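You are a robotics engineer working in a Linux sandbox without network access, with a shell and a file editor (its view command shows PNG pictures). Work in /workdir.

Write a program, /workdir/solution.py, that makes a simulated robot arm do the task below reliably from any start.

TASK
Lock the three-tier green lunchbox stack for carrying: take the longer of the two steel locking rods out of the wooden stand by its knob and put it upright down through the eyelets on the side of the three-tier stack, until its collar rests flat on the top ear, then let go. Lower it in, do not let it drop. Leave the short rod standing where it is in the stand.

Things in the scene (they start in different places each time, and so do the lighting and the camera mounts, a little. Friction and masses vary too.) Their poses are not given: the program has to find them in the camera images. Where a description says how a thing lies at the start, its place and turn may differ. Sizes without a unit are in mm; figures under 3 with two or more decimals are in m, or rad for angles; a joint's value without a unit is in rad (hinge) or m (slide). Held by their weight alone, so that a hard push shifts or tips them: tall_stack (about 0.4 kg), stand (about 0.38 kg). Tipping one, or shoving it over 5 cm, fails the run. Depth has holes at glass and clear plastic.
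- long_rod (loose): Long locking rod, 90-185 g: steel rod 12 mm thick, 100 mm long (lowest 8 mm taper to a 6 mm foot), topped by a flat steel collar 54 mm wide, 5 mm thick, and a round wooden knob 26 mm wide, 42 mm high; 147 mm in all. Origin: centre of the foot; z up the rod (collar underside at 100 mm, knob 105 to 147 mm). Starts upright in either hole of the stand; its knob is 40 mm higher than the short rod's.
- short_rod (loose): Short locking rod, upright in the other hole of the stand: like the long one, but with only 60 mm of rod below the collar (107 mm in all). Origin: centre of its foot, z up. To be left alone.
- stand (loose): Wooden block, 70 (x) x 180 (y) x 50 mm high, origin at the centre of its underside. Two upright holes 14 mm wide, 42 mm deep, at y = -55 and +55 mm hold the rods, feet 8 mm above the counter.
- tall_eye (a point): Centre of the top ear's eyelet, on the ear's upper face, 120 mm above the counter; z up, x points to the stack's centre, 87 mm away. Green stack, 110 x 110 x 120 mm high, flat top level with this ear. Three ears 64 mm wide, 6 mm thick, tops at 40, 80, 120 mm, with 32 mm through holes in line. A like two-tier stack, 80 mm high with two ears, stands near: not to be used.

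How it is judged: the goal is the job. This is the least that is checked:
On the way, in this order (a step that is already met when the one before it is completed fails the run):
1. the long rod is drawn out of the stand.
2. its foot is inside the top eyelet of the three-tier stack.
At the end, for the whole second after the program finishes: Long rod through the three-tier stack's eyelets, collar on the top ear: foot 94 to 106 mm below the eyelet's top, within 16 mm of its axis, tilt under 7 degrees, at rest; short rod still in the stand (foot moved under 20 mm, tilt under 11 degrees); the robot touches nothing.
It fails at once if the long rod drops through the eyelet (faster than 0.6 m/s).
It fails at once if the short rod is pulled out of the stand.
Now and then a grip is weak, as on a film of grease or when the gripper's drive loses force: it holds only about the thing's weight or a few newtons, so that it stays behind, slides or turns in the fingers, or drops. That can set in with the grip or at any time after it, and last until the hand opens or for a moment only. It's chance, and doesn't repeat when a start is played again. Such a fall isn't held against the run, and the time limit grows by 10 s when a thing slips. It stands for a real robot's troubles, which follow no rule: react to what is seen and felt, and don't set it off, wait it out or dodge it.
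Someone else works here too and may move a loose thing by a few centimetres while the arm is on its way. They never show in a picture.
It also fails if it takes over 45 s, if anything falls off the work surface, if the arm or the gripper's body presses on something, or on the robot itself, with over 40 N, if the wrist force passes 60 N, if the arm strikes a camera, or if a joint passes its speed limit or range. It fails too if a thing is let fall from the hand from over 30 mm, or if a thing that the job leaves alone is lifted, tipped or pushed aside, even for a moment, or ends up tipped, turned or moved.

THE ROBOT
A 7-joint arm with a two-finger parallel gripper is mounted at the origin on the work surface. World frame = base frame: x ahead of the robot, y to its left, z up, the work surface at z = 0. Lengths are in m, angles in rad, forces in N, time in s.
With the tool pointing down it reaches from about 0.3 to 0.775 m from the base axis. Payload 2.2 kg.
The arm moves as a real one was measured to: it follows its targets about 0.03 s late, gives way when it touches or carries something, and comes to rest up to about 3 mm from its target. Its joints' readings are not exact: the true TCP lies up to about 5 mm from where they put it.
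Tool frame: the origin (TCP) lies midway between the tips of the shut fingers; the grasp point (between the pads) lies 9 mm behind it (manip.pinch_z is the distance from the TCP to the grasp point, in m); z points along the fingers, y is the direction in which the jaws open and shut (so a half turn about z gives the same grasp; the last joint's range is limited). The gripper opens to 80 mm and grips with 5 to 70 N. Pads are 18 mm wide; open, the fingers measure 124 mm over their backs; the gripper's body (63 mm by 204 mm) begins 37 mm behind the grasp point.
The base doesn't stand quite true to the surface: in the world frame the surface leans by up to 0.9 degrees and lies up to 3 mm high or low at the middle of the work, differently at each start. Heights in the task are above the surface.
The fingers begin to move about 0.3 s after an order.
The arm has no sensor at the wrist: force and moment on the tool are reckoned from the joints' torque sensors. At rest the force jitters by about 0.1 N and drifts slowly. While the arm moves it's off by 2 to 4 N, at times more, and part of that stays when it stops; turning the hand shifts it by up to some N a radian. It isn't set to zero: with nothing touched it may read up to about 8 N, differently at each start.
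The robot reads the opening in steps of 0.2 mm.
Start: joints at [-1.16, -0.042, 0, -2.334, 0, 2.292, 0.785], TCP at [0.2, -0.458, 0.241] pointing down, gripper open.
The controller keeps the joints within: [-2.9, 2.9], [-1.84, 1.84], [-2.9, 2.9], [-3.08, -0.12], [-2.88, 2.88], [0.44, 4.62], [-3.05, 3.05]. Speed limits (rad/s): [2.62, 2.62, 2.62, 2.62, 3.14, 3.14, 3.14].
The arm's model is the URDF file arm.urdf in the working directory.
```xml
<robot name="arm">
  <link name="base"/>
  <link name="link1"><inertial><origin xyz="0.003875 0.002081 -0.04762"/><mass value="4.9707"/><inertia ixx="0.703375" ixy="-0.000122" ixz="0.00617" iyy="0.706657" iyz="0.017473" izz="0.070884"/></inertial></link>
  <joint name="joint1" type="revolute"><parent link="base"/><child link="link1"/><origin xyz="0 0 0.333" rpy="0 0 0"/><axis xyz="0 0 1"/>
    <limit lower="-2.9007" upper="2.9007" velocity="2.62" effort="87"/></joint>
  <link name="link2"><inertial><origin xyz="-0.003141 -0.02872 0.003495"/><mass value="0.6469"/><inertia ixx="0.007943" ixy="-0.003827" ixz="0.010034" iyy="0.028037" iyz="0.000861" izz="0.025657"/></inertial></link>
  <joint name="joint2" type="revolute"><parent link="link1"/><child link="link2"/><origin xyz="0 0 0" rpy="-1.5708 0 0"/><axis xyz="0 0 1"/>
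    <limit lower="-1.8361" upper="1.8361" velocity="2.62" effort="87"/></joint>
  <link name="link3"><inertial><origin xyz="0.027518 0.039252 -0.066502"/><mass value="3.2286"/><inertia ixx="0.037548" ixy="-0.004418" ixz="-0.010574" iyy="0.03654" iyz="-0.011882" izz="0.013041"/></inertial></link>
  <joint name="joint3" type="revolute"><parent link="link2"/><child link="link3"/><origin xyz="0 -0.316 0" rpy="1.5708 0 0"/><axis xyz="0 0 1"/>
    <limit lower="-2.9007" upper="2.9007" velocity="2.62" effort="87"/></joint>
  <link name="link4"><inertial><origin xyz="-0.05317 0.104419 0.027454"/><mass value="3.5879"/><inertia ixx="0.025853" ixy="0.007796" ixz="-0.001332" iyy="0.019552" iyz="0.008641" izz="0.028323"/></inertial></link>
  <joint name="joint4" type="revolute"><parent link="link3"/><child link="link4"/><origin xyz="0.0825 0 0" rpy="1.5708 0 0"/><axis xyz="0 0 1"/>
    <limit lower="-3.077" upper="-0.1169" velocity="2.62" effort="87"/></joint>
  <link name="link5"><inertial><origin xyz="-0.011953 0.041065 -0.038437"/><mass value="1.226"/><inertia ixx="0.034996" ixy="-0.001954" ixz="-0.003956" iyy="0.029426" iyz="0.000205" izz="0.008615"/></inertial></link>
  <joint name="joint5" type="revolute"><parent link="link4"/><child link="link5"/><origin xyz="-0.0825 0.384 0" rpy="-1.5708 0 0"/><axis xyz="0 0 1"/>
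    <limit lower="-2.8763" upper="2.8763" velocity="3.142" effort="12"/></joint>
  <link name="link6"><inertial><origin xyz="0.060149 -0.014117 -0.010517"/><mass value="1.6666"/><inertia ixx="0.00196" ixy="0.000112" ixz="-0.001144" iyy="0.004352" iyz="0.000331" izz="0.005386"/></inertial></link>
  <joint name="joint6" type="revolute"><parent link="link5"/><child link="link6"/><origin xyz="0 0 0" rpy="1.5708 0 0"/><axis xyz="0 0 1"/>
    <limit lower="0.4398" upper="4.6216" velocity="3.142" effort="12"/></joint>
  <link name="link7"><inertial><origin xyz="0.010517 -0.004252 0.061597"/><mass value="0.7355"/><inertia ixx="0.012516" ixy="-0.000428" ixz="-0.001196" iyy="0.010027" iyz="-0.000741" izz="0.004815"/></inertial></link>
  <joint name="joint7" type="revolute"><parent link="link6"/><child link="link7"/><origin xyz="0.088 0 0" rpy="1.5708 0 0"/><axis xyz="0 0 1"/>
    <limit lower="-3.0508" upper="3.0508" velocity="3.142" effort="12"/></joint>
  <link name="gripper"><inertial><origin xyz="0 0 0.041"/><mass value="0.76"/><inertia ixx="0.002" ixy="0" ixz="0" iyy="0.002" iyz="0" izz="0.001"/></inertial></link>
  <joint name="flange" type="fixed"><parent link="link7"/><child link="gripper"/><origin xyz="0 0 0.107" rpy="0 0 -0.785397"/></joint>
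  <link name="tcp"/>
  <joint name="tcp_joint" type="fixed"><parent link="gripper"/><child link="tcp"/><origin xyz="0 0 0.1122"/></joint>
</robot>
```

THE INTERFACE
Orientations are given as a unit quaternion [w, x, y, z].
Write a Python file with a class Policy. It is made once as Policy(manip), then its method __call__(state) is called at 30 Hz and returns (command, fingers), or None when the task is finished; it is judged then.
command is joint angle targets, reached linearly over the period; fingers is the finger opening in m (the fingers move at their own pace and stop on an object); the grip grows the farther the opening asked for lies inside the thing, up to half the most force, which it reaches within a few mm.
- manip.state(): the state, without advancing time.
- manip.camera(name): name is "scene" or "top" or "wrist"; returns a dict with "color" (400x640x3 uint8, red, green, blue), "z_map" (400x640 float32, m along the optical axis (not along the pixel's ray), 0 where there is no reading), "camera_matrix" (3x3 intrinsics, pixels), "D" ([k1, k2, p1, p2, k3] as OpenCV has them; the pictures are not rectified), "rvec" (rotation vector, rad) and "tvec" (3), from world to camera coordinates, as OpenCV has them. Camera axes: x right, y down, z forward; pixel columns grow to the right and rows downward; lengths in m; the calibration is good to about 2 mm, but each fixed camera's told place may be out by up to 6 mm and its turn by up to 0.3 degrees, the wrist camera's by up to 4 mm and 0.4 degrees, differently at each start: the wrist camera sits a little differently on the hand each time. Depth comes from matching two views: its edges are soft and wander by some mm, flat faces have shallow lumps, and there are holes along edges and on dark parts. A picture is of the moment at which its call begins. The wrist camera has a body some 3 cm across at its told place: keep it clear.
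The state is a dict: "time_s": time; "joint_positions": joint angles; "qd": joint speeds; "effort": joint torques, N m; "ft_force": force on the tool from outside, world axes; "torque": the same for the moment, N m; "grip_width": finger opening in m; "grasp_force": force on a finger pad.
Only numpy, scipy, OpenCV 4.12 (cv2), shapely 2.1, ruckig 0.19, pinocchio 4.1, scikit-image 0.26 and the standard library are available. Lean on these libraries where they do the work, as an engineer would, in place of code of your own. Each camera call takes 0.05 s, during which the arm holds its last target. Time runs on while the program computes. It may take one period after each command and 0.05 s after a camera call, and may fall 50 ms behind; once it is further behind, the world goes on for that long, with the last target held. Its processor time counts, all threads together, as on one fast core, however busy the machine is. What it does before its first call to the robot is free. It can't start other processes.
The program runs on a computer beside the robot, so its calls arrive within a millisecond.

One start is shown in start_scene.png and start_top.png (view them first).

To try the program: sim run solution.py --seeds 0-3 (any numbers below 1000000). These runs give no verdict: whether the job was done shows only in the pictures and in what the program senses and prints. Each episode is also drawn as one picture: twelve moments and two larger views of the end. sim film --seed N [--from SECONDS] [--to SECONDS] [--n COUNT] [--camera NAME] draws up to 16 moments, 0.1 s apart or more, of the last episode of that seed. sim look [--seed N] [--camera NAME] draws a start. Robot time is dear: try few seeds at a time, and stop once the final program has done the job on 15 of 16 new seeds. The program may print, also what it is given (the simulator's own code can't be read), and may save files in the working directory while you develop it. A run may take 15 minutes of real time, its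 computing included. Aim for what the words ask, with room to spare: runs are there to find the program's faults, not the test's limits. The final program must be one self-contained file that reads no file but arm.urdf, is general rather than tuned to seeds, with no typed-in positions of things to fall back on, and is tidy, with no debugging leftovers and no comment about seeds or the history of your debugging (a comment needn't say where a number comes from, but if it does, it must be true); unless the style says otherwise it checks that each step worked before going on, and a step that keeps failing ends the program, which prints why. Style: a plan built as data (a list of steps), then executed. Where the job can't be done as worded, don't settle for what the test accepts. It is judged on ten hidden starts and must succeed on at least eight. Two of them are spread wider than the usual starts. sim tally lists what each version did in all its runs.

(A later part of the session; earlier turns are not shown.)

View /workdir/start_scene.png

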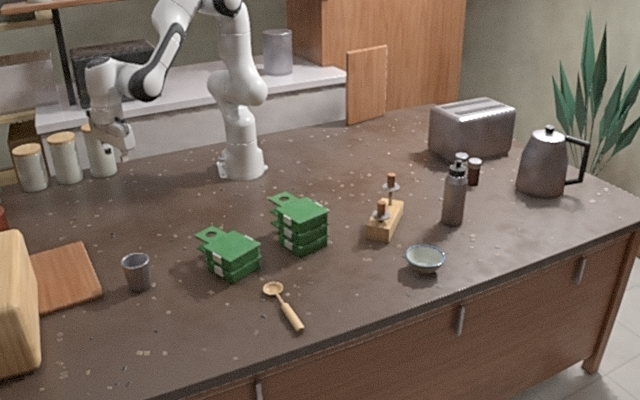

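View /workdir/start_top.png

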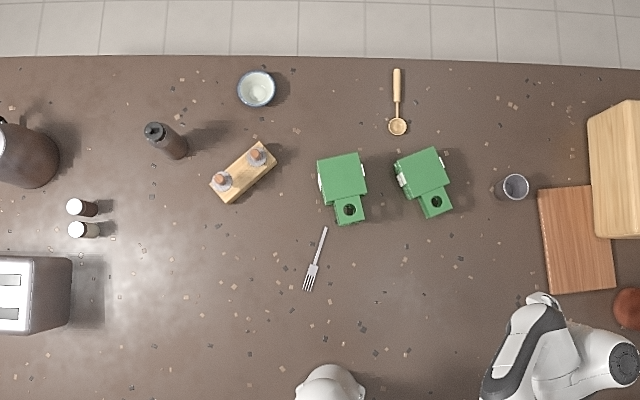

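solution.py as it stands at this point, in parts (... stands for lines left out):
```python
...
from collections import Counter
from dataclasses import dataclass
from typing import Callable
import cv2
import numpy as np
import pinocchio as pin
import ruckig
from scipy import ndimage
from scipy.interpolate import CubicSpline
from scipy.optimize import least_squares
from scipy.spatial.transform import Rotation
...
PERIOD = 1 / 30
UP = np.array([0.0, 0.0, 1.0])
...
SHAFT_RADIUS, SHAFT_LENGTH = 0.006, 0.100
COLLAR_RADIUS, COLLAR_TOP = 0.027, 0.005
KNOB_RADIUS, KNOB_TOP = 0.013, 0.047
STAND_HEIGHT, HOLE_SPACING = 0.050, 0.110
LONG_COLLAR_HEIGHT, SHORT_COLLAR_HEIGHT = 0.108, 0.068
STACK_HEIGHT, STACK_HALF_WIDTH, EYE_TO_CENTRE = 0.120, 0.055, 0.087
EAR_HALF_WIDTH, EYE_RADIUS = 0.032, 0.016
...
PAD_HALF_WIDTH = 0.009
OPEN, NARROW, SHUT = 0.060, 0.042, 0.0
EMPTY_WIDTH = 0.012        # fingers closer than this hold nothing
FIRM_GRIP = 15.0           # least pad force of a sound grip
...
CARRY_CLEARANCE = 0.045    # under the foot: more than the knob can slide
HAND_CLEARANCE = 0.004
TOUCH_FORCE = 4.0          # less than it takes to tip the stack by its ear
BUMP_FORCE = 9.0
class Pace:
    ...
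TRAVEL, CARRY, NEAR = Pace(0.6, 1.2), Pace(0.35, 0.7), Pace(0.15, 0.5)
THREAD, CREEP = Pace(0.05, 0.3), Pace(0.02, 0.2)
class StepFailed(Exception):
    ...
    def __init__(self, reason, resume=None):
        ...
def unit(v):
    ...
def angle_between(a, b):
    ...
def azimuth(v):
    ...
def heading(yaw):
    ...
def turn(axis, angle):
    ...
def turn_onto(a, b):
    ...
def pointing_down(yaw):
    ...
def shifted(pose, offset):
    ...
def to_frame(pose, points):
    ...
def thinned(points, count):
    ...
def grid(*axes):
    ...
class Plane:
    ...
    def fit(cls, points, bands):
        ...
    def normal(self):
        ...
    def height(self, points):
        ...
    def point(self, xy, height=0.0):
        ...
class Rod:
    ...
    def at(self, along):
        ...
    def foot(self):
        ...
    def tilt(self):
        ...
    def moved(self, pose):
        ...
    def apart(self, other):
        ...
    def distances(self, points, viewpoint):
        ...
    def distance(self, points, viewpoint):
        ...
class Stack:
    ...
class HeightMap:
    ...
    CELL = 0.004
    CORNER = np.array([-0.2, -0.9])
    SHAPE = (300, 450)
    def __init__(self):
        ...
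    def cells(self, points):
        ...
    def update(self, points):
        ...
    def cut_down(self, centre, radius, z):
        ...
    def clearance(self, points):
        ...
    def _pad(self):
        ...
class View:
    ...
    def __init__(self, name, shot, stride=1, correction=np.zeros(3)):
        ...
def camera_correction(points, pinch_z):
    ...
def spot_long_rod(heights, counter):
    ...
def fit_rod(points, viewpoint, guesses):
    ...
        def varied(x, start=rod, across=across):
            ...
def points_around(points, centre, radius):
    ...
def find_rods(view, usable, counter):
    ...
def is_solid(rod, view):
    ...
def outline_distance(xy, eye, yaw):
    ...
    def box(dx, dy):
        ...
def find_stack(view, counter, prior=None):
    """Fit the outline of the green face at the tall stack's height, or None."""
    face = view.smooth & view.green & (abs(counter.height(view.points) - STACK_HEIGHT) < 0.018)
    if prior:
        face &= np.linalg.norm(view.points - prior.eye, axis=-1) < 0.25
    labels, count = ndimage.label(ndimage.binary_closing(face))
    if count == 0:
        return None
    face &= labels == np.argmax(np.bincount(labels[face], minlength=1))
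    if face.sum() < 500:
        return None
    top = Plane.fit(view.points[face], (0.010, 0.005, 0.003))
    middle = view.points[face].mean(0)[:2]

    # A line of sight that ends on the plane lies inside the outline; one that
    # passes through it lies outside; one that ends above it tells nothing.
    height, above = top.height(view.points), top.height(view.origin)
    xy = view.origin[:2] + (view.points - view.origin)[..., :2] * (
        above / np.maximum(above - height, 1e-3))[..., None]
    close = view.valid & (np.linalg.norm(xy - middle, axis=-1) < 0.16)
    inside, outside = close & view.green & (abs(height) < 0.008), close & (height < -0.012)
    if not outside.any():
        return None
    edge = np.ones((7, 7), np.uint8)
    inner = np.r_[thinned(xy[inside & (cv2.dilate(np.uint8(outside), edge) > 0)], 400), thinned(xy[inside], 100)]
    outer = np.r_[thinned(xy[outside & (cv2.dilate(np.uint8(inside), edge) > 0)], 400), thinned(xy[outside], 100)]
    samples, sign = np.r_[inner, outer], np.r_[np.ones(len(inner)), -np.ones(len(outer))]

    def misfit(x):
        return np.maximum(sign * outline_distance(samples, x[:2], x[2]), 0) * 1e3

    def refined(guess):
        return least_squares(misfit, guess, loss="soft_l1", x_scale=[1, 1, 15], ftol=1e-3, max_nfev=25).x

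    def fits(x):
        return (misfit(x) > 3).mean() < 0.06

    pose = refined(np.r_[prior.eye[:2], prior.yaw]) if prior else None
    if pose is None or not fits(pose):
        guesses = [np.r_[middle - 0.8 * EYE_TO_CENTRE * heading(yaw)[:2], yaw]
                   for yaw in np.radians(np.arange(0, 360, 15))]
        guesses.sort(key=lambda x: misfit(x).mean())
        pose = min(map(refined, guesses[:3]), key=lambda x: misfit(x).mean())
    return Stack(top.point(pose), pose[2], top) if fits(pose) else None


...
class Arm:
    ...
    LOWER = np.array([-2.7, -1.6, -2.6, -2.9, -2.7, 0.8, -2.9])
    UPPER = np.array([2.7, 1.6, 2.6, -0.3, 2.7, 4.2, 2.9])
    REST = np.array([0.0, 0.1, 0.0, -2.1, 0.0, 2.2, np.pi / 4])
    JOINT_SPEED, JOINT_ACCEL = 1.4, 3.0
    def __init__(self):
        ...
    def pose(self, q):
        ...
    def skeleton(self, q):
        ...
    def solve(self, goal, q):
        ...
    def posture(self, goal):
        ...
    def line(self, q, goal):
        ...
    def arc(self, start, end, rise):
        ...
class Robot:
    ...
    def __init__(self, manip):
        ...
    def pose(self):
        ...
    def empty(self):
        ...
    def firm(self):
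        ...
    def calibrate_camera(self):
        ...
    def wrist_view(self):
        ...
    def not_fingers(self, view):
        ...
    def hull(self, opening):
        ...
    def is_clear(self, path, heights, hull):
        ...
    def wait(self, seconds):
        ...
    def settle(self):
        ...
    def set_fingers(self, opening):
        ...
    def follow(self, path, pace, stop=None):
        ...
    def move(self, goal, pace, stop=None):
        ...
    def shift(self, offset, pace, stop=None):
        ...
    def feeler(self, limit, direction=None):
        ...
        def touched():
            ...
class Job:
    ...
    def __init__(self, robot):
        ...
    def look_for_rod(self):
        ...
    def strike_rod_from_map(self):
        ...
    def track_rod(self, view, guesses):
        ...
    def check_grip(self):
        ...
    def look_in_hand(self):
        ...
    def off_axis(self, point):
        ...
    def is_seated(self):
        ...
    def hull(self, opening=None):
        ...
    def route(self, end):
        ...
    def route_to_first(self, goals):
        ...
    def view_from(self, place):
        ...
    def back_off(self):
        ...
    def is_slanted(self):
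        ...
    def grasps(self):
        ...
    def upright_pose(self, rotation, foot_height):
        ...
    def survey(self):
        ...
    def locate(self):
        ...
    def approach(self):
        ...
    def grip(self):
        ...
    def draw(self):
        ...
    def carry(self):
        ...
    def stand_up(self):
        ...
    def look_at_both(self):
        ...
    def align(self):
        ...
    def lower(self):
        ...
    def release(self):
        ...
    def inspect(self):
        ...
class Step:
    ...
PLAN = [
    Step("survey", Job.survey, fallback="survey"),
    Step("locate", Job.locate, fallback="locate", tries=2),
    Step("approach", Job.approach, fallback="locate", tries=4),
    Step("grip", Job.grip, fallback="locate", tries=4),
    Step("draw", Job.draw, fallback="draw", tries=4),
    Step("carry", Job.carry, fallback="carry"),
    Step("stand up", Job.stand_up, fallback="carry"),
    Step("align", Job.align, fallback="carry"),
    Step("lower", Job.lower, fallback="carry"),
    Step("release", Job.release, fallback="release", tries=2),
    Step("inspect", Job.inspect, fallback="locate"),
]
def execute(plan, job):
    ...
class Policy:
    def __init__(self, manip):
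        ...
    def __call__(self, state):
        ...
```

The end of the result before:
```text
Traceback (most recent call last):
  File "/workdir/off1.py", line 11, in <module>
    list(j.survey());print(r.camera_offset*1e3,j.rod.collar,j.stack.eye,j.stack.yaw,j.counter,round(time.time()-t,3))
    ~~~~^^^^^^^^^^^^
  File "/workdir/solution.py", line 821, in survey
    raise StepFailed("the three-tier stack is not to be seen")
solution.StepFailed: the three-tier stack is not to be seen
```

```bash
cd /workdir; wc -l solution.py; cat > off2.py <<'E'
import re
src=open('solution.py').read().replace("    return Stack(top.point(pose)","    print('fit',pose,(misfit(pose)>3).mean(),(misfit(pose)>5).mean(),len(inner),len(outer),top)\n    return Stack(top.point(pose)").replace("    if face.sum() < 500:","    print('face',face.sum())\n    if face.sum() < 500:")
open('soldbg.py','w').write(src)
exec(open('off1.py').read().replace('solution','soldbg'))
E
OMP_NUM_THREADS=1 python off2.py
```

```text
1063 solution.py
face 1693
fit [ 0.546  -0.0984  0.3489] 0.0683321087435709 0.025716385011021307 750 611 Plane(slope=array([0.0045, 0.0306]), level=np.float64(0.10815910948614231))
Traceback (most recent call last):
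  File "/workdir/off2.py", line 4, in <module>
    exec(open('off1.py').read().replace('solution','soldbg'))
    ~~~~^^^^^^^^^^^^^^^^^^^^^^^^^^^^^^^^^^^^^^^^^^^^^^^^^^^^^
  File "<string>", line 11, in <module>
  File "/workdir/soldbg.py", line 823, in survey
    raise StepFailed("the three-tier stack is not to be seen")
soldbg.StepFailed: the three-tier stack is not to be seen
```

```bash
cd /workdir; python - <<'E'
s=open('solution.py').read()
s=s.replace("return (misfit(x) > 3).mean() < 0.06","return (misfit(x) > max(3, 6 * above)).mean() < 0.06")
open('solution.py','w').write(s)
E
OMP_NUM_THREADS=1 python off2.py
```

```text
face 1693
fit [ 0.546  -0.0984  0.3489] 0.0683321087435709 0.025716385011021307 750 611 Plane(slope=array([0.0045, 0.0306]), level=np.float64(0.10815910948614231))
[ 1.6309  3.4266 -0.1003] [0.622  0.25   0.0979] [ 0.546  -0.0984  0.1076] 0.3488854067330722 Plane(slope=array([-0.0143,  0.0041]), level=np.float64(-0.0022170438298884224)) 0.156
face 1786
fit [ 0.4529 -0.0983  0.0584] 0.04306969459671104 0.01331245105716523 753 524 Plane(slope=array([ 0.0219, -0.0153]), level=np.float64(0.10085060274794064))
[-0.2903  0.2757  1.0652] [0.454  0.262  0.1019] [ 0.4529 -0.0983  0.1123] 0.058444440561377035 Plane(slope=array([0.015 , 0.0011]), level=np.float64(-0.013190906747291628)) 0.096
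face 1821
fit [0.3687 0.3136 5.9351] 0.057746478873239436 0.015492957746478873 778 642 Plane(slope=array([0.0196, 0.0227]), level=np.float64(0.10951436762399161))
[ 3.1049  0.24   -1.0696] [ 0.598  -0.266   0.1081] [0.3687 0.3136 0.1239] 5.935074972971446 Plane(slope=array([0.0049, 0.0105]), level=np.float64(-8.870451854830038e-05)) 0.09
face 1868
fit [ 0.431  -0.1048  5.885 ] 0.0476529160739687 0.017069701280227598 792 614 Plane(slope=array([0.0243, 0.0129]), level=np.float64(0.11359559647683115))
[ 2.5339 -0.8566  0.3015] [0.646  0.122  0.1151] [ 0.431  -0.1048  0.1227] 5.884963133215173 Plane(slope=array([-0.0015,  0.0095]), level=np.float64(0.006986782881560374)) 0.089
face 1773
fit [ 0.371   0.3133 -0.3522] 0.061448427212874905 0.024140453547915143 779 588 Plane(slope=array([0.0167, 0.0234]), level=np.float64(0.11081349229997027))
== [ 3.1778  0.2412 -1.1501] [ 0.606  -0.258   0.1083] [0.371  0.3133 0.1244] -0.352183380682679
k0.1 True Rod(collar=array([ 0.5994, -0.262 ,  0.1055]), axis=array([0.0115, 0.0175, 0.9998])) [0.371  0.3133 0.1244] 0.095
k0.05 True Rod(collar=array([ 0.5992, -0.2626,  0.1053]), axis=array([0.0063, 0.0091, 0.9999])) [0.371  0.3133 0.1244] 0.124
k0.015 True Rod(collar=array([ 0.5993, -0.2627,  0.1052]), axis=array([0.0092, 0.0101, 0.9999])) [0.371  0.3133 0.1244] 0.054
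Rod(collar=array([ 0.5996, -0.2628,  0.1052]), axis=array([0.0103, 0.0086, 0.9999])) 0.015
Rod(collar=array([0.0012, 0.0012, 0.0106]), axis=array([ 0.0039, -0.0159, -0.9999]))
closed Rod(collar=array([0.0014, 0.0005, 0.0107]), axis=array([-0.0002, -0.0229, -0.9997])) [0.371  0.3133 0.1244] -0.352 [0.0167 0.0234] 0.022
lift1 Rod(collar=array([0.0014, 0.0002, 0.0106]), axis=array([-0.0015, -0.0187, -0.9998])) [0.371  0.3133 0.1244] -0.352 [0.0167 0.0234] 0.024
lifted Rod(collar=array([0.0011, 0.0004, 0.0106]), axis=array([ 0.005 , -0.017 , -0.9998])) [0.371  0.3133 0.1244] -0.352 [0.0167 0.0234] 0.021
face 8326
fit [ 0.3586  0.3183 -0.3244] 0.0 0.0 600 687 Plane(slope=array([-0.0029,  0.0064]), level=np.float64(0.12107288815037959))
over Rod(collar=array([0.0013, 0.0003, 0.0106]), axis=array([ 0.0023, -0.0179, -0.9998])) [0.3586 0.3183 0.1221] -0.324 [-0.0029  0.0064] 0.03
face 10312
fit [ 0.3585  0.318  -0.318 ] 0.0 0.0 585 687 Plane(slope=array([-0.0029,  0.0069]), level=np.float64(0.12101671160872131))
over2 Rod(collar=array([0.0011, 0.0003, 0.0105]), axis=array([ 0.0084, -0.018 , -0.9998])) [0.3585 0.318  0.1222] -0.318 [-0.0029  0.0069] 0.028
face 1838
fit [ 0.4297 -0.104   5.8881] 0.07935440484196368 0.025554808338937456 797 690 Plane(slope=array([0.0245, 0.0174]), level=np.float64(0.1139014345672331))
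== [ 2.4436 -0.919   0.2867] [0.65   0.118  0.1153] [ 0.4297 -0.104   0.1226] 5.88813940239434
face 185
k0.1 True Rod(collar=array([0.6455, 0.1251, 0.112 ]), axis=array([ 0.0009, -0.0517,  0.9987])) [ 0.4297 -0.104   0.1226] 0.097
k0.05 True Rod(collar=array([0.6459, 0.1244, 0.1121]), axis=array([ 0.0054, -0.0403,  0.9992])) [ 0.4297 -0.104   0.1226] 0.053
k0.015 True Rod(collar=array([0.6464, 0.1245, 0.1123]), axis=array([ 0.0025, -0.0419,  0.9991])) [ 0.4297 -0.104   0.1226] 0.077
Rod(collar=array([0.6469, 0.1238, 0.1124]), axis=array([ 0.0017, -0.0463,  0.9989])) 0.015
Rod(collar=array([ 0.0011, -0.0021,  0.012 ]), axis=array([-0.009 ,  0.0423, -0.9991]))
closed Rod(collar=array([ 0.0013, -0.0009,  0.0121]), axis=array([-0.014 ,  0.0437, -0.9989])) [ 0.4297 -0.104   0.1226] 5.888 [0.0245 0.0174] 0.024
lift1 Rod(collar=array([ 0.0013, -0.001 ,  0.0121]), axis=array([-0.0125,  0.0451, -0.9989])) [ 0.4297 -0.104   0.1226] 5.888 [0.0245 0.0174] 0.021
face 1358
fit [ 0.4337 -0.0838  5.8102] 0.006 0.006 228 272 Plane(slope=array([-0.0105,  0.0134]), level=np.float64(0.1278121221807579))
lifted Rod(collar=array([ 0.0014, -0.0009,  0.0122]), axis=array([-0.013 ,  0.0474, -0.9988])) [ 0.4337 -0.0838  0.1221] 5.81 [-0.0105  0.0134] 0.027
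face 6945
fit [ 0.4302 -0.1017  5.909 ] 0.0 0.0 576 741 Plane(slope=array([-0.0044,  0.0173]), level=np.float64(0.12435926746860529))
over Rod(collar=array([ 0.0012, -0.0009,  0.012 ]), axis=array([-0.0065,  0.045 , -0.999 ])) [ 0.4302 -0.1017  0.1207] 5.909 [-0.0044  0.0173] 0.033
face 8134
fit [ 0.4309 -0.1021  5.9101] 0.002770083102493075 0.002077562326869806 586 858 Plane(slope=array([-0.0039,  0.0177]), level=np.float64(0.12427519605734248))
over2 Rod(collar=array([ 0.0011, -0.0011,  0.0119]), axis=array([-0.0056,  0.048 , -0.9988])) [ 0.4309 -0.1021  0.1208] 5.91 [-0.0039  0.0177] 0.027
face 1746
fit [ 0.548  -0.0991  0.3639] 0.053175775480059084 0.014032496307237814 744 610 Plane(slope=array([0.006 , 0.0272]), level=np.float64(0.10692092092621201))
== [ 1.5674  3.3737 -0.0354] [0.626  0.25   0.0979] [ 0.548  -0.0991  0.1075] 0.36388717258298015
k0.1 True Rod(collar=array([0.622 , 0.2492, 0.1078]), axis=array([0.0169, 0.0141, 0.9998])) [ 0.548  -0.0991  0.1075] 0.074
k0.05 True Rod(collar=array([0.6225, 0.2489, 0.1077]), axis=array([0.0157, 0.0178, 0.9997])) [ 0.548  -0.0991  0.1075] 0.083
k0.015 True Rod(collar=array([0.6233, 0.2486, 0.1077]), axis=array([0.0079, 0.0196, 0.9998])) [ 0.548  -0.0991  0.1075] 0.049
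Rod(collar=array([0.6237, 0.2485, 0.1076]), axis=array([0.0144, 0.0197, 0.9997])) 0.015
Rod(collar=array([-0.0006,  0.0042,  0.0118]), axis=array([ 0.0184, -0.0163, -0.9997]))
closed Rod(collar=array([-0.0006,  0.0011,  0.0121]), axis=array([ 0.0171, -0.0499, -0.9986])) [ 0.548  -0.0991  0.1075] 0.364 [0.006  0.0272] 0.024
lift1 Rod(collar=array([-0.0005,  0.0011,  0.012 ]), axis=array([ 0.0158, -0.0463, -0.9988])) [ 0.548  -0.0991  0.1075] 0.364 [0.006  0.0272] 0.022
face 68
lifted Rod(collar=array([-0.0006,  0.0011,  0.012 ]), axis=array([ 0.0202, -0.0496, -0.9986])) [ 0.548  -0.0991  0.1075] 0.364 [0.006  0.0272] 0.02
face 7967
fit [ 0.5516 -0.1032  0.3615] 0.000847457627118644 0.0 536 644 Plane(slope=array([-0.0178,  0.0051]), level=np.float64(0.1301882590764708))
over Rod(collar=array([-0.0008,  0.0011,  0.0119]), axis=array([ 0.024 , -0.0456, -0.9987])) [ 0.5516 -0.1032  0.1198] 0.361 [-0.0178  0.0051] 0.027
face 9573
fit [ 0.5523 -0.103   0.3606] 0.002459016393442623 0.000819672131147541 551 669 Plane(slope=array([-0.0177,  0.0048]), level=np.float64(0.1300365913793062))
over2 Rod(collar=array([-0.0009,  0.0012,  0.0119]), axis=array([ 0.0251, -0.0486, -0.9985])) [ 0.5523 -0.103   0.1198] 0.361 [-0.0177  0.0048] 0.028
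```

```bash
cd /workdir; python - <<'E'
s=open('solution.py').read()
s=s.replace("""    if face.sum() < 500:
        return None
""","""    seen = len(np.unique(np.floor(view.points[face][:, :2] / 0.005) @ [1, 1000])) * 0.005 ** 2
    if seen < 0.35 * (2 * STACK_HALF_WIDTH) ** 2:
        return None
""")
open('solution.py','w').write(s)
E
cat > devtail.py <<'E'

# ---- development logging
import pickle,time,dataclasses
np.set_printoptions(precision=1,suppress=True,linewidth=200)
_shots=[];_log=[]
def _wrap(step):
    def act(job):
        try:
            return (yield from step.action(job))
        finally:
            r=job.robot;s=r.state;t=f"{s['time_s']:5.1f} {step.name:9s} w={s['grip_width']*1e3:.1f} g={s['grasp_force']:.0f} F={s['ft_force']}"
            if job.held is not None:t+=f" held={job.held.collar*1e3} {np.degrees(job.held.axis)[:2]}"
            if job.rod is not None:
                t+=f" rod={job.rod.collar*1e3} tilt={np.degrees(job.rod.tilt):.1f}"
                if step.name in('align','lower','inspect'):t+=f" gap={job.stack.top.height(job.rod.collar)*1e3:.1f} off={np.linalg.norm(job.off_axis(job.rod.collar))*1e3:.1f} foot={np.linalg.norm(job.off_axis(job.rod.foot))*1e3:.1f}"
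            if step.name in('survey','carry','inspect') and job.stack:t+=f" eye={job.stack.eye*1e3}"
            if step.name=='survey':t+=f" cam={r.camera_offset*1e3}"
            print(t)
    return dataclasses.replace(step,action=act)
PLAN=[_wrap(s) for s in PLAN]
class _M:
    def __init__(s,m):s.m=m;s.pinch_z=m.pinch_z
    def state(s):return s.m.state()
    def camera(s,n):
        st=s.m.state();c=s.m.camera(n);_shots.append((n,st,c));return c
_P=Policy
class Policy(_P):
    def __init__(s,m):super().__init__(_M(m))
    def __call__(s,st):
        _log.append(st)
        o=None
        try:o=super().__call__(st)
        finally:
            if o is None:
                f=f'data/run_{int(time.time()*1000)%10**8}.pkl';print(f);pickle.dump((_shots,_log),open(f,'wb'))
        return o
E
cat solution.py devtail.py > dev.py; sim run dev.py --seeds 0-3
```

```text
seed 0: ran (17.79 s, 0.11 s of it while the program computed)
  peaks (forces smoothed over 0.04 s; joint_speed as a share of its limit): {'wrist_N': 3.24, 'joint_speed': 0.36}
  printed:
      0.0 survey    w=80.4 g=0 F=[ 2.1  1.7 -2.7] rod=[650.  118.  115.2] tilt=0.0 eye=[ 429.9 -104.   122.5] cam=[ 2.5 -0.9  0.3]
      2.5 locate    w=60.0 g=0 F=[-8.6 -2.3 -4.4] rod=[645.  125.9 110.9] tilt=2.5
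      3.5 approach  w=60.0 g=0 F=[-7.6 -2.9 -2.7] rod=[645.9 125.2 110.9] tilt=2.6
      5.7 grip      w=25.3 g=35 F=[-7.4 -1.8 -3.9] held=[ 0.3 -0.9 10.4] [-0.3  2.5] rod=[646.5 124.4 111. ] tilt=2.5
      7.7 draw      w=25.3 g=35 F=[-6.1 -3.  -5.9] held=[ 0.3 -0.7 10.4] [-0.2  2.3] rod=[646.2 124.2 132. ] tilt=2.3
      9.4 carry     w=25.3 g=35 F=[-5.5  0.2 -4.1] held=[ 0.2 -0.9 10.2] [-0.   2.2] rod=[ 429.6 -103.   266. ] tilt=2.2 eye=[ 430.7 -102.5  121. ]
      9.4 stand up  w=25.3 g=35 F=[-5.5  0.2 -4.1] held=[ 0.2 -0.9 10.2] [-0.   2.2] rod=[ 429.6 -103.   266. ] tilt=2.2
     10.2 align     w=25.3 g=35 F=[-5.7 -0.7 -3. ] held=[ 0.2 -0.7 10.3] [0.  2.3] rod=[ 431.5 -104.5  232.7] tilt=1.3 gap=111.7 off=0.5 foot=0.5
     14.5 lower     w=25.3 g=35 F=[-7.4  0.6 -3.4] held=[ 0.1 -0.7 10.2] [0.2 2.2] rod=[ 430.8 -103.3  121.3] tilt=1.3 gap=0.2 off=0.3 foot=0.8
     16.4 release   w=60.0 g=0 F=[-6.3  0.5 -3.2] rod=[ 430.8 -103.3  121.3] tilt=1.3
     16.4 inspect   w=60.0 g=0 F=[-6.3  0.5 -3.2] rod=[ 430.4 -102.9  121.1] tilt=0.9 gap=-0.1 off=0.4 foot=0.9 eye=[ 430.7 -102.5  121.2]
    Done: the long rod is through the eyelets, its collar on the top ear.
    data/run_13460087.pkl
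seed 1: ran (18.23 s, 0.22 s of it while the program computed)
  peaks (forces smoothed over 0.04 s; joint_speed as a share of its limit): {'wrist_N': 3.31, 'joint_speed': 0.36}
  printed:
      0.0 survey    w=80.4 g=0 F=[-0.2 -3.1 -0.5] rod=[626.  242.   97.8] tilt=0.0 eye=[545.6 -98.5 108.5] cam=[ 1.7  3.4 -0.1]
      2.7 locate    w=60.0 g=0 F=[ 0.4  5.6 -2. ] rod=[621.6 250.3 106.4] tilt=1.4
      3.7 approach  w=60.0 g=0 F=[ 1.6  6.3 -1.1] rod=[622.3 249.5 106.2] tilt=1.5
      6.0 grip      w=25.3 g=35 F=[-0.2  4.8 -1.2] held=[-0.2 -0.2 10.5] [ 1.6 -0.6] rod=[622.9 249.1 106.1] tilt=1.7
      7.9 draw      w=25.3 g=35 F=[ 2.   5.3 -1.9] held=[-0.1  0.3 10.7] [ 1.3 -0.4] rod=[622.9 248.6 126.6] tilt=1.5
      9.7 carry     w=25.3 g=35 F=[ 2.9  3.1 -1.3] held=[-0.2  0.3 10.5] [ 1.5 -0.5] rod=[545.2 -98.6 251.8] tilt=1.8 eye=[ 551.8 -103.   119.6]
      9.7 stand up  w=25.3 g=35 F=[ 2.9  3.1 -1.3] held=[-0.2  0.3 10.5] [ 1.5 -0.5] rod=[545.2 -98.6 251.8] tilt=1.8
     10.6 align     w=25.3 g=35 F=[ 3.2  2.5 -2. ] held=[-0.2  0.2 10.5] [ 1.6 -0.4] rod=[ 554.  -104.1  231.6] tilt=1.2 gap=112.0 off=0.2 foot=0.4
     14.8 lower     w=25.3 g=35 F=[ 1.9  3.7 -2.2] held=[-0.2  0.2 10.5] [ 1.4 -0.4] rod=[ 552.4 -103.3  119.3] tilt=1.3 gap=0.1 off=0.5 foot=0.8
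     16.8 release   w=60.0 g=0 F=[ 1.2  2.9 -0.3] rod=[ 552.4 -103.3  119.3] tilt=1.3
     16.8 inspect   w=60.0 g=0 F=[ 1.2  2.9 -0.3] rod=[ 552.3 -103.3  119.3] tilt=0.7 gap=-0.2 off=0.8 foot=1.8 eye=[ 551.8 -103.9  119.5]
    Done: the long rod is through the eyelets, its collar on the top ear.
    data/run_13459346.pkl
seed 2: ran (18.07 s, 0.19 s of it while the program computed)
  peaks (forces smoothed over 0.04 s; joint_speed as a share of its limit): {'wrist_N': 3.61, 'joint_speed': 0.36}
  printed:
      0.0 survey    w=80.4 g=0 F=[-0.3 -0.3 -2.6] rod=[ 602.  -266.   108.1] tilt=0.0 eye=[370.  313.4 124.1] cam=[ 3.1  0.3 -1.1]
      1.9 locate    w=60.0 g=0 F=[-0.7 -0.8 -4.1] rod=[ 599.3 -261.9  104.9] tilt=0.8
      2.9 approach  w=60.0 g=0 F=[ 0.7  0.1 -2.2] rod=[ 599.2 -262.3  104.5] tilt=0.8
      4.7 grip      w=25.3 g=35 F=[ 0.9 -0.6 -1. ] held=[ 0.5  0.1 10.2] [ 0.3 -0.6] rod=[ 599.6 -262.3  104.4] tilt=0.7
      6.7 draw      w=25.3 g=35 F=[-1.   0.1 -5.6] held=[ 0.5  0.1 10.3] [ 0.1 -0.4] rod=[ 599.1 -262.1  125.6] tilt=0.4
      9.6 carry     w=25.3 g=35 F=[-2.3  1.  -4.2] held=[ 0.2  0.2 10.1] [ 0.6 -0.6] rod=[370.5 312.6 267.4] tilt=1.0 eye=[359.4 317.4 122.4]
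      9.6 stand up  w=25.3 g=35 F=[-2.3  1.  -4.2] held=[ 0.2  0.2 10.1] [ 0.6 -0.6] rod=[370.5 312.6 267.4] tilt=1.0
     10.4 align     w=25.3 g=35 F=[-1.   1.1 -5.5] held=[ 0.3  0.4 10.1] [ 0.5 -0.7] rod=[359.7 316.5 234.1] tilt=0.1 gap=112.0 off=1.0 foot=1.3
     14.7 lower     w=25.3 g=35 F=[-0.5  2.7 -4.4] held=[ 0.3  0.3 10.2] [ 0.5 -0.8] rod=[360.2 317.6 121.8] tilt=0.2 gap=0.1 off=0.4 foot=0.7
     16.7 release   w=60.0 g=0 F=[-0.6  2.2 -3.4] rod=[360.2 317.6 121.8] tilt=0.2
     16.7 inspect   w=60.0 g=0 F=[-0.6  2.2 -3.4] rod=[360.  317.4 121.9] tilt=0.7 gap=-0.2 off=0.4 foot=1.1 eye=[359.6 317.4 122. ]
    Done: the long rod is through the eyelets, its collar on the top ear.
    data/run_13459860.pkl
seed 3: ran (17.86 s, 0.11 s of it while the program computed)
  peaks (forces smoothed over 0.04 s; joint_speed as a share of its limit): {'wrist_N': 3.54, 'joint_speed': 0.46}; upsets: ['tall_stack was moved 25 mm at 1.2 s']
  printed:
      0.0 survey    w=80.4 g=0 F=[1.4 0.7 1.9] rod=[450.  262.  101.8] tilt=0.0 eye=[450.9 -96.8 111.7] cam=[-0.3  0.3  1.1]
      2.5 locate    w=60.0 g=0 F=[-1.7 -0.6 -0.6] rod=[451.6 266.3 105.9] tilt=2.1
      3.4 approach  w=60.0 g=0 F=[-1.1 -1.1  0.2] rod=[452.2 266.5 105.6] tilt=1.9
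      5.2 grip      w=25.3 g=35 F=[-2.1  0.2  1.1] held=[ 1.3  0.  10.2] [-1.6  1.3] rod=[453.  266.4 105.4] tilt=2.0
      7.1 draw      w=25.3 g=35 F=[-2.8 -0.5 -1.8] held=[ 1.4 -0.5 10.3] [-1.6  1. ] rod=[452.2 266.4 127.1] tilt=1.7
      9.0 carry     w=25.3 g=35 F=[-0.1  2.2 -1.9] held=[ 1.2 -0.4 10.2] [-1.3  1. ] rod=[452.  -96.6 254.9] tilt=1.5 eye=[440.3 -69.1 116.9]
      9.0 stand up  w=25.3 g=35 F=[-0.1  2.2 -1.9] held=[ 1.2 -0.4 10.2] [-1.3  1. ] rod=[452.  -96.6 254.9] tilt=1.5
      9.8 align     w=25.3 g=35 F=[-0.   0.6 -1.1] held=[ 1.3 -0.5 10.2] [-1.4  1.1] rod=[438.6 -70.4 246.8] tilt=0.7 gap=130.3 off=0.4 foot=0.3
     14.5 lower     w=25.3 g=35 F=[-0.3  1.3 -2.4] held=[ 1.3 -0.5 10.3] [-1.7  1.1] rod=[440.2 -69.1 115.9] tilt=0.9 gap=-0.1 off=0.6 foot=0.4
     16.5 release   w=60.0 g=0 F=[-0.8 -0.   0.8] rod=[440.2 -69.1 115.9] tilt=0.9
     16.5 inspect   w=60.0 g=0 F=[-0.8 -0.   0.8] rod=[439.8 -68.5 116.1] tilt=1.0 gap=-0.2 off=1.0 foot=0.6 eye=[440.4 -69.2 116.4]
    Done: the long rod is through the eyelets, its collar on the top ear.
    data/run_13460178.pkl
seed 0 drawn, picture: /workdir/pics/film_11_0.png
seed 1 drawn, picture: /workdir/pics/film_11_1.png
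seed 2 drawn, picture: /workdir/pics/film_11_2.png
seed 3 drawn, picture: /workdir/pics/film_11_3.png
4 run
```

View /workdir/pics/film_11_3.png

```bash
cd /workdir; sim run dev.py --seeds 4-11 | cut -c1-190 | grep -v -E "stand up|release|drawn"
```

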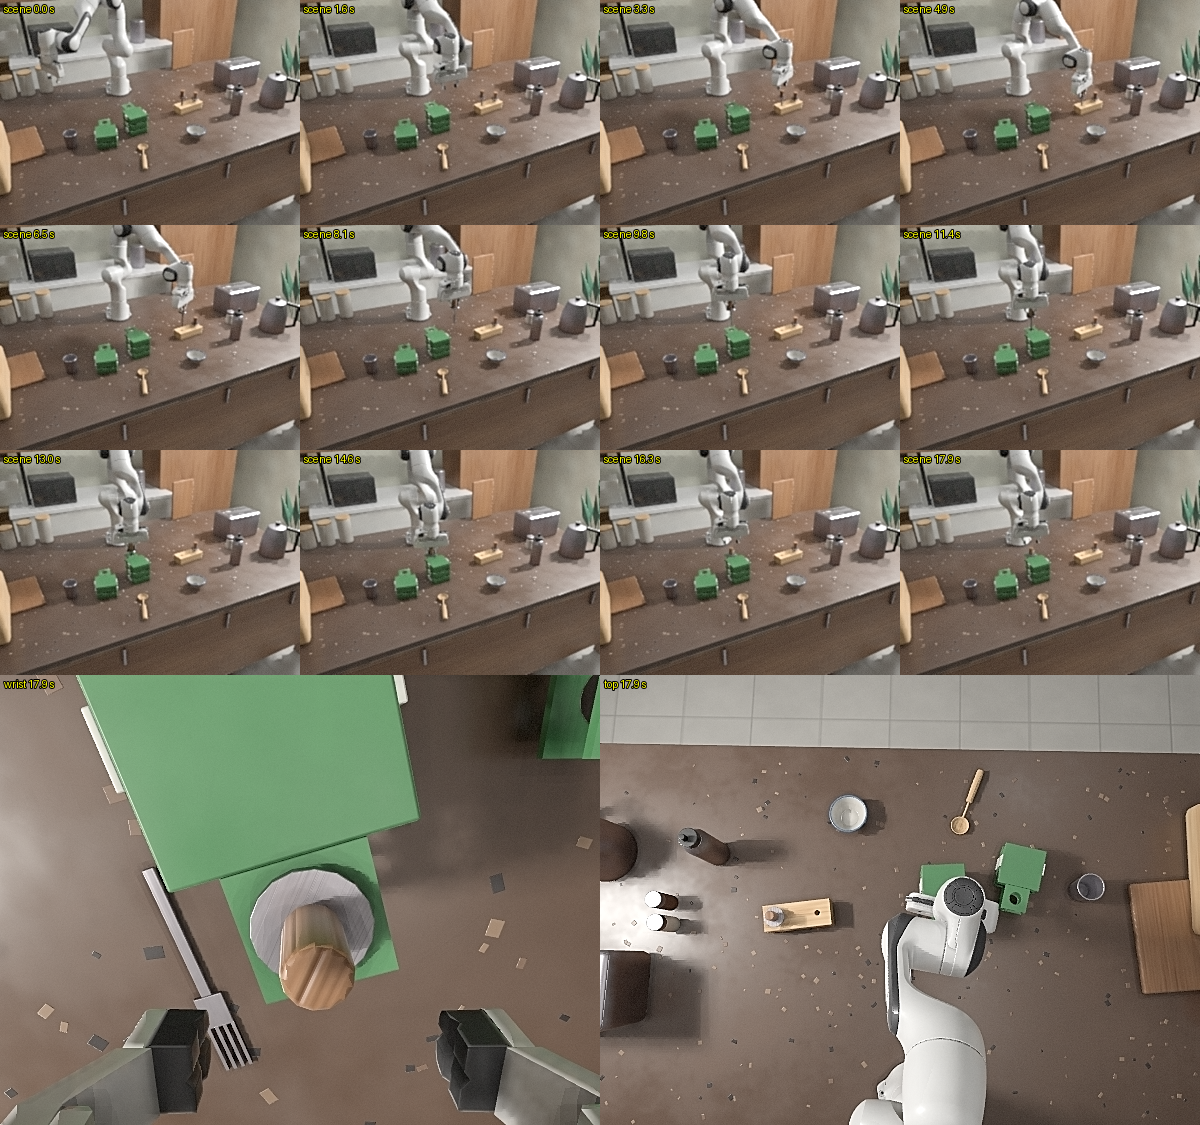

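```text
seed 4: ran (3.33 s, 0.17 s of it while the program computed)
  peaks (forces smoothed over 0.04 s; joint_speed as a share of its limit): {'wrist_N': 2.34, 'joint_speed': 0.37}
  printed:
      0.0 survey    w=80.4 g=0 F=[-3.9 -1.3 -0.6] rod=[ 590.  -222.   108.6] tilt=0.0 eye=[481.5 241.9 119.1] cam=[-0.6  0.6 -3.7]
      1.9 locate    w=60.0 g=0 F=[-0.6 -3.  -1.9] rod=[ 598.  -222.9  110.9] tilt=2.1
      1.9 approach  w=60.0 g=0 F=[-0.6 -3.  -1.9] rod=[ 598.  -222.9  110.9] tilt=2.1
    Step 'approach' failed: there is no clear way to the knob.
      1.9 locate    w=60.0 g=0 F=[-0.6 -3.  -1.9] rod=[ 598.  -222.9  110.9] tilt=2.1
    Step 'locate' failed: there is no clear way to a place to look from.
      1.9 locate    w=60.0 g=0 F=[-0.6 -3.  -1.9] rod=[ 598.  -222.9  110.9] tilt=2.1
    Giving up: step 'locate' failed 2 times: there is no clear way to a place to look from.
    data/run_13473769.pkl
seed 5: ran (3.59 s, 0.17 s of it while the program computed)
  peaks (forces smoothed over 0.04 s; joint_speed as a share of its limit): {'wrist_N': 2.31, 'joint_speed': 0.43}
  printed:
      0.0 survey    w=80.4 g=0 F=[-0.4 -1.8 -0.6] rod=[562.   42.  109.9] tilt=0.0 eye=[ 537.1 -238.7  116.7] cam=[-2.2 -0.4 -2.8]
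      2.2 locate    w=60.0 g=0 F=[-2.2 -6.  -1.6] rod=[566.4  52.  106.7] tilt=1.0
      2.2 approach  w=60.0 g=0 F=[-2.2 -6.  -1.6] rod=[566.4  52.  106.7] tilt=1.0
    Step 'approach' failed: there is no clear way to the knob.
      2.2 locate    w=60.0 g=0 F=[-2.2 -6.  -1.6] rod=[566.4  52.  106.7] tilt=1.0
    Step 'locate' failed: there is no clear way to a place to look from.
      2.2 locate    w=60.0 g=0 F=[-2.2 -6.  -1.6] rod=[566.4  52.  106.7] tilt=1.0
    Giving up: step 'locate' failed 2 times: there is no clear way to a place to look from.
    data/run_13473935.pkl
seed 6: ran (19.06 s, 0.11 s of it while the program computed)
  peaks (forces smoothed over 0.04 s; joint_speed as a share of its limit): {'wrist_N': 3.0, 'joint_speed': 0.43}
  printed:
      0.0 survey    w=80.4 g=0 F=[-0.1  2.8  0.3] rod=[558.   18.  113.4] tilt=0.0 eye=[ 376.8 -215.2  126.3] cam=[ 0.2 -0.7  1.9]
      2.1 locate    w=60.0 g=0 F=[-7.1  2.6 -0.6] rod=[554.8  24.1 109.7] tilt=0.9
      3.1 approach  w=60.0 g=0 F=[-4.9  1.2  0.6] rod=[556.6  22.8 109.5] tilt=2.4
      5.3 grip      w=25.3 g=35 F=[-7.1  2.  -1. ] held=[-0.1 -0.7 10.5] [1.5 1.6] rod=[557.1  22.7 109.5] tilt=2.2
      7.3 draw      w=25.3 g=35 F=[-7.1  1.8 -0.6] held=[-0.1 -0.5 10.6] [1.5 1.6] rod=[556.9  22.6 130.5] tilt=2.2
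      9.0 carry     w=25.3 g=35 F=[-3.9  4.2 -0.3] held=[-0.  -0.5 10.6] [1.4 1.6] rod=[ 376.7 -214.5  269.8] tilt=2.3 eye=[ 378.3 -210.3  123. ]
     11.4 align     w=25.3 g=35 F=[-3.4  2.7  0.2] held=[-0.2 -0.6 10.6] [1.7 1.7] rod=[ 379.2 -212.3  235.4] tilt=1.1 gap=112.4 off=0.4 foot=1.0
     15.7 lower     w=25.3 g=35 F=[-0.8  2.9  0.3] held=[-0.1 -0.4 10.5] [1.5 1.5] rod=[ 378.9 -212.   122.8] tilt=0.9 gap=0.1 off=0.4 foot=0.7
     17.7 inspect   w=60.0 g=0 F=[-1.4  3.7 -0.5] rod=[ 378.4 -211.5  123. ] tilt=1.1 gap=0.0 off=0.7 foot=0.6 eye=[ 377.7 -211.2  123. ]
    Done: the long rod is through the eyelets, its collar on the top ear.
    data/run_13490042.pkl
seed 7: ran (18.77 s, 0.08 s of it while the program computed)
  peaks (forces smoothed over 0.04 s; joint_speed as a share of its limit): {'wrist_N': 3.09, 'joint_speed': 0.42}
  printed:
      0.0 survey    w=80.4 g=0 F=[ 0.8 -2.1  0.1] rod=[478.  326.  103.5] tilt=0.0 eye=[ 590.8 -268.3  109.6] cam=[0.1 1.9 0.1]
      2.7 locate    w=60.0 g=0 F=[-3.4  0.1 -0.4] rod=[479.  336.3 112.7] tilt=0.5
      3.6 approach  w=60.0 g=0 F=[-3.6 -1.6  0.3] rod=[479.5 337.8 112.7] tilt=0.1
      5.8 grip      w=25.3 g=35 F=[-3.4 -2.2  1.4] held=[ 0.1  0.4 10.7] [ 1.  -0.5] rod=[480.3 338.5 112.6] tilt=1.0
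      7.7 draw      w=25.3 g=35 F=[-3.6 -0.6 -0.1] held=[ 0.6  0.2 10.7] [ 0.5 -0.3] rod=[480.3 338.8 133.6] tilt=0.7
     10.4 carry     w=25.3 g=35 F=[-1.2  0.2 -2.3] held=[ 0.6  0.2 10.8] [ 0.7 -0.5] rod=[ 590.7 -268.3  253. ] tilt=0.9 eye=[ 593.3 -262.5  118.5]
     11.2 align     w=25.3 g=35 F=[-0.2 -0.  -0.4] held=[ 0.3  0.2 10.6] [ 1.2 -0.3] rod=[ 593.3 -265.3  230.6] tilt=1.3 gap=112.1 off=0.8 foot=0.4
     15.4 lower     w=25.3 g=35 F=[-1.1 -2.1 -0.9] held=[ 0.5  0.1 10.7] [ 0.8 -0.2] rod=[ 593.2 -262.4  118.4] tilt=1.4 gap=-0.0 off=0.8 foot=1.3
     17.4 inspect   w=60.0 g=0 F=[-1.  -1.2 -0.4] rod=[ 592.8 -262.   118.4] tilt=1.0 gap=-0.2 off=0.9 foot=0.6 eye=[ 593.5 -262.6  118.5]
    Done: the long rod is through the eyelets, its collar on the top ear.
    data/run_13488842.pkl
seed 8: ran (17.02 s, 0.17 s of it while the program computed)
  peaks (forces smoothed over 0.04 s; joint_speed as a share of its limit): {'wrist_N': 3.63, 'joint_speed': 0.42}
  printed:
      0.0 survey    w=80.4 g=0 F=[-0.3 -1.2  2.4] rod=[ 558.  -110.   108.3] tilt=0.0 eye=[477.6 264.9 119.9] cam=[ 1.5  2.2 -0.2]
      2.0 locate    w=60.0 g=0 F=[5.3 0.5 3. ] rod=[ 561.3 -109.4  106.8] tilt=1.4
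      2.9 approach  w=60.0 g=0 F=[ 4.8 -2.1  2.6] rod=[ 561.8 -109.   107.1] tilt=1.3
      4.7 grip      w=25.3 g=35 F=[ 6.2 -0.6  1.4] held=[ 0.8 -0.3 10. ] [0.1 1.3] rod=[ 562.6 -109.2  107.1] tilt=1.4
      6.7 draw      w=25.3 g=35 F=[ 6.  -1.1 -0.4] held=[ 0.6 -0.5 10. ] [0.4 1.2] rod=[ 561.8 -108.8  128.6] tilt=1.3
      8.6 carry     w=25.3 g=35 F=[ 8.6  1.4 -0.2] held=[ 0.7 -0.2 10. ] [0.3 1. ] rod=[478.5 264.8 262.9] tilt=1.2 eye=[476.  273.3 118.6]
      9.4 align     w=25.3 g=35 F=[9.1 1.8 0.4] held=[ 0.7 -0.3 10. ] [0.4 1.3] rod=[476.7 274.4 230.7] tilt=0.9 gap=112.0 off=1.2 foot=1.9
     13.6 lower     w=25.3 g=35 F=[9.6 1.1 0.8] held=[ 0.7 -0.4 10. ] [0.2 0.9] rod=[476.8 273.4 119.2] tilt=0.5 gap=0.1 off=0.3 foot=0.2
     15.6 inspect   w=60.0 g=0 F=[8.6 2.5 1.3] rod=[476.2 272.9 119. ] tilt=0.8 gap=-0.0 off=0.7 foot=0.6 eye=[476.6 273.5 119. ]
    Done: the long rod is through the eyelets, its collar on the top ear.
    data/run_13493586.pkl
seed 9: ran (18.27 s, 0.15 s of it while the program computed)
  peaks (forces smoothed over 0.04 s; joint_speed as a share of its limit): {'wrist_N': 3.28, 'joint_speed': 0.35}
  printed:
      0.0 survey    w=80.4 g=0 F=[-0.6 -0.6 -0.1] rod=[654.  222.  104.7] tilt=0.0 eye=[ 525.6 -227.1  119.5] cam=[ 0.5 -0.8  0.2]
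      2.8 locate    w=60.0 g=0 F=[-4.2  4.4 -1.6] rod=[650.3 233.2 104.6] tilt=1.8
      3.8 approach  w=60.0 g=0 F=[-1.7  2.8 -1.7] rod=[650.5 233.  104.5] tilt=1.6
      5.6 grip      w=25.3 g=35 F=[-4.2  2.8 -0.5] held=[-0.1  0.5 10.1] [ 1.4 -0.5] rod=[650.8 232.5 104.4] tilt=1.6
      7.5 draw      w=25.3 g=35 F=[-3.   3.1 -4. ] held=[ 0.2  0.6 10.2] [ 0.9 -1. ] rod=[650.6 232.3 125.5] tilt=1.5
      9.8 carry     w=25.3 g=35 F=[-1.7  0.9 -2.2] held=[-0.1  0.3 10. ] [ 1.5 -0.8] rod=[ 525.4 -227.1  262.8] tilt=1.9 eye=[ 523.7 -226.5  120.3]
     10.6 align     w=25.3 g=35 F=[-1.5  1.4 -3. ] held=[-0.   0.4 10.1] [ 1.4 -0.8] rod=[ 524.8 -226.6  232.1] tilt=0.7 gap=111.8 off=0.6 foot=0.9
     14.9 lower     w=25.3 g=35 F=[-1.3  0.2 -2.3] held=[-0.1  0.5 10. ] [ 1.4 -0.9] rod=[ 524.3 -226.   120.4] tilt=1.0 gap=0.3 off=0.3 foot=0.9
     16.9 inspect   w=60.0 g=0 F=[-1.7  0.2 -2.1] rod=[ 524.3 -225.9  120.2] tilt=0.6 gap=-0.0 off=0.9 foot=1.1 eye=[ 523.6 -226.4  120.3]
    Done: the long rod is through the eyelets, its collar on the top ear.
    data/run_13496355.pkl
seed 10: ran (18.66 s, 0.11 s of it while the program computed)
  peaks (forces smoothed over 0.04 s; joint_speed as a share of its limit): {'wrist_N': 3.55, 'joint_speed': 0.36}
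  printed:
      0.0 survey    w=80.4 g=0 F=[1.6 3.7 2.3] rod=[594.  298.  108.8] tilt=0.0 eye=[ 511.3 -294.   115.5] cam=[ 2.9  3.  -2.9]
      2.8 locate    w=60.0 g=0 F=[3.3 0.7 2.3] rod=[591.  313.2 109.8] tilt=1.8
      3.8 approach  w=60.0 g=0 F=[4.  1.6 2.3] rod=[591.7 313.3 109.8] tilt=1.4
      5.6 grip      w=25.3 g=35 F=[ 2.1 -0.5  1.9] held=[0.2 0.4 9.8] [ 1.5 -0. ] rod=[592.2 312.9 109.9] tilt=1.6
      7.5 draw      w=25.3 g=35 F=[2.3 1.3 2. ] held=[ 0.1 -0.1  9.9] [ 1.4 -0. ] rod=[591.4 313.1 131. ] tilt=1.5
     10.2 carry     w=25.3 g=35 F=[0.3 2.8 0.8] held=[0.1 0.1 9.8] [ 1.4 -0.1] rod=[ 511.5 -293.9  258.5] tilt=1.7 eye=[ 517.9 -291.4  119. ]
     11.0 align     w=25.3 g=35 F=[0.3 2.1 3.2] held=[ 0.1 -0.1  9.9] [ 1.4 -0. ] rod=[ 519.  -293.8  231.2] tilt=1.0 gap=112.2 off=1.4 foot=1.4
     15.3 lower     w=25.3 g=35 F=[ 1.   3.3 -0.5] held=[ 0.  -0.1  9.8] [1.6 0.1] rod=[ 518.6 -292.4  119.4] tilt=1.1 gap=0.2 off=0.1 foot=0.4
     17.3 inspect   w=60.0 g=0 F=[0.1 1.9 2.1] rod=[ 518.3 -292.1  119.2] tilt=1.0 gap=0.0 off=0.0 foot=0.5 eye=[ 518.2 -292.1  119.1]
    Done: the long rod is through the eyelets, its collar on the top ear.
    data/run_13509977.pkl
seed 11: ran (17.87 s, 0.08 s of it while the program computed)
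  peaks (forces smoothed over 0.04 s; joint_speed as a share of its limit): {'wrist_N': 2.75, 'joint_speed': 0.4}
  printed:
      0.0 survey    w=80.4 g=0 F=[-1.6  1.4 -1.9] rod=[606.   34.  101.1] tilt=0.0 eye=[377.  400.6 108.5] cam=[ 3.5 -0.3 -2. ]
      2.2 locate    w=60.0 g=0 F=[ 1.7  2.1 -0.5] rod=[617.8  36.  105.6] tilt=0.3
      3.2 approach  w=60.0 g=0 F=[ 0.9  2.  -0.2] rod=[617.7  37.4 105.6] tilt=0.2
      5.4 grip      w=25.3 g=35 F=[ 1.4  2.1 -0.7] held=[ 0.3  0.1 10.8] [-0.2 -0.2] rod=[618.4  37.5 105.6] tilt=0.3
      7.3 draw      w=25.3 g=35 F=[ 0.1  3.5 -2. ] held=[ 0.2 -0.1 10.8] [-0.  -0.1] rod=[618.   37.7 126.5] tilt=0.1
      9.4 carry     w=25.3 g=35 F=[ 1.1  2.8 -1. ] held=[ 0.2 -0.  10.7] [ 0.1 -0.3] rod=[377.6 400.1 252.1] tilt=0.4 eye=[381.1 404.  114.5]
     10.2 align     w=25.3 g=35 F=[-0.8  3.8  0.1] held=[ 0.1 -0.  10.6] [ 0.3 -0.2] rod=[380.4 405.6 226.6] tilt=0.8 gap=112.1 off=0.2 foot=0.7
     14.5 lower     w=25.3 g=35 F=[ 0.6  4.1 -0.6] held=[ 0.1  0.  10.6] [ 0.4 -0.4] rod=[382.1 405.2 114.5] tilt=0.9 gap=0.1 off=0.4 foot=0.5
     16.5 inspect   w=60.0 g=0 F=[ 1.9  4.  -1.9] rod=[382.  404.7 114.4] tilt=0.7 gap=-0.2 off=0.8 foot=1.3 eye=[381.1 404.4 114.6]
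    Done: the long rod is through the eyelets, its collar on the top ear.
    data/run_13509396.pkl
8 run
```

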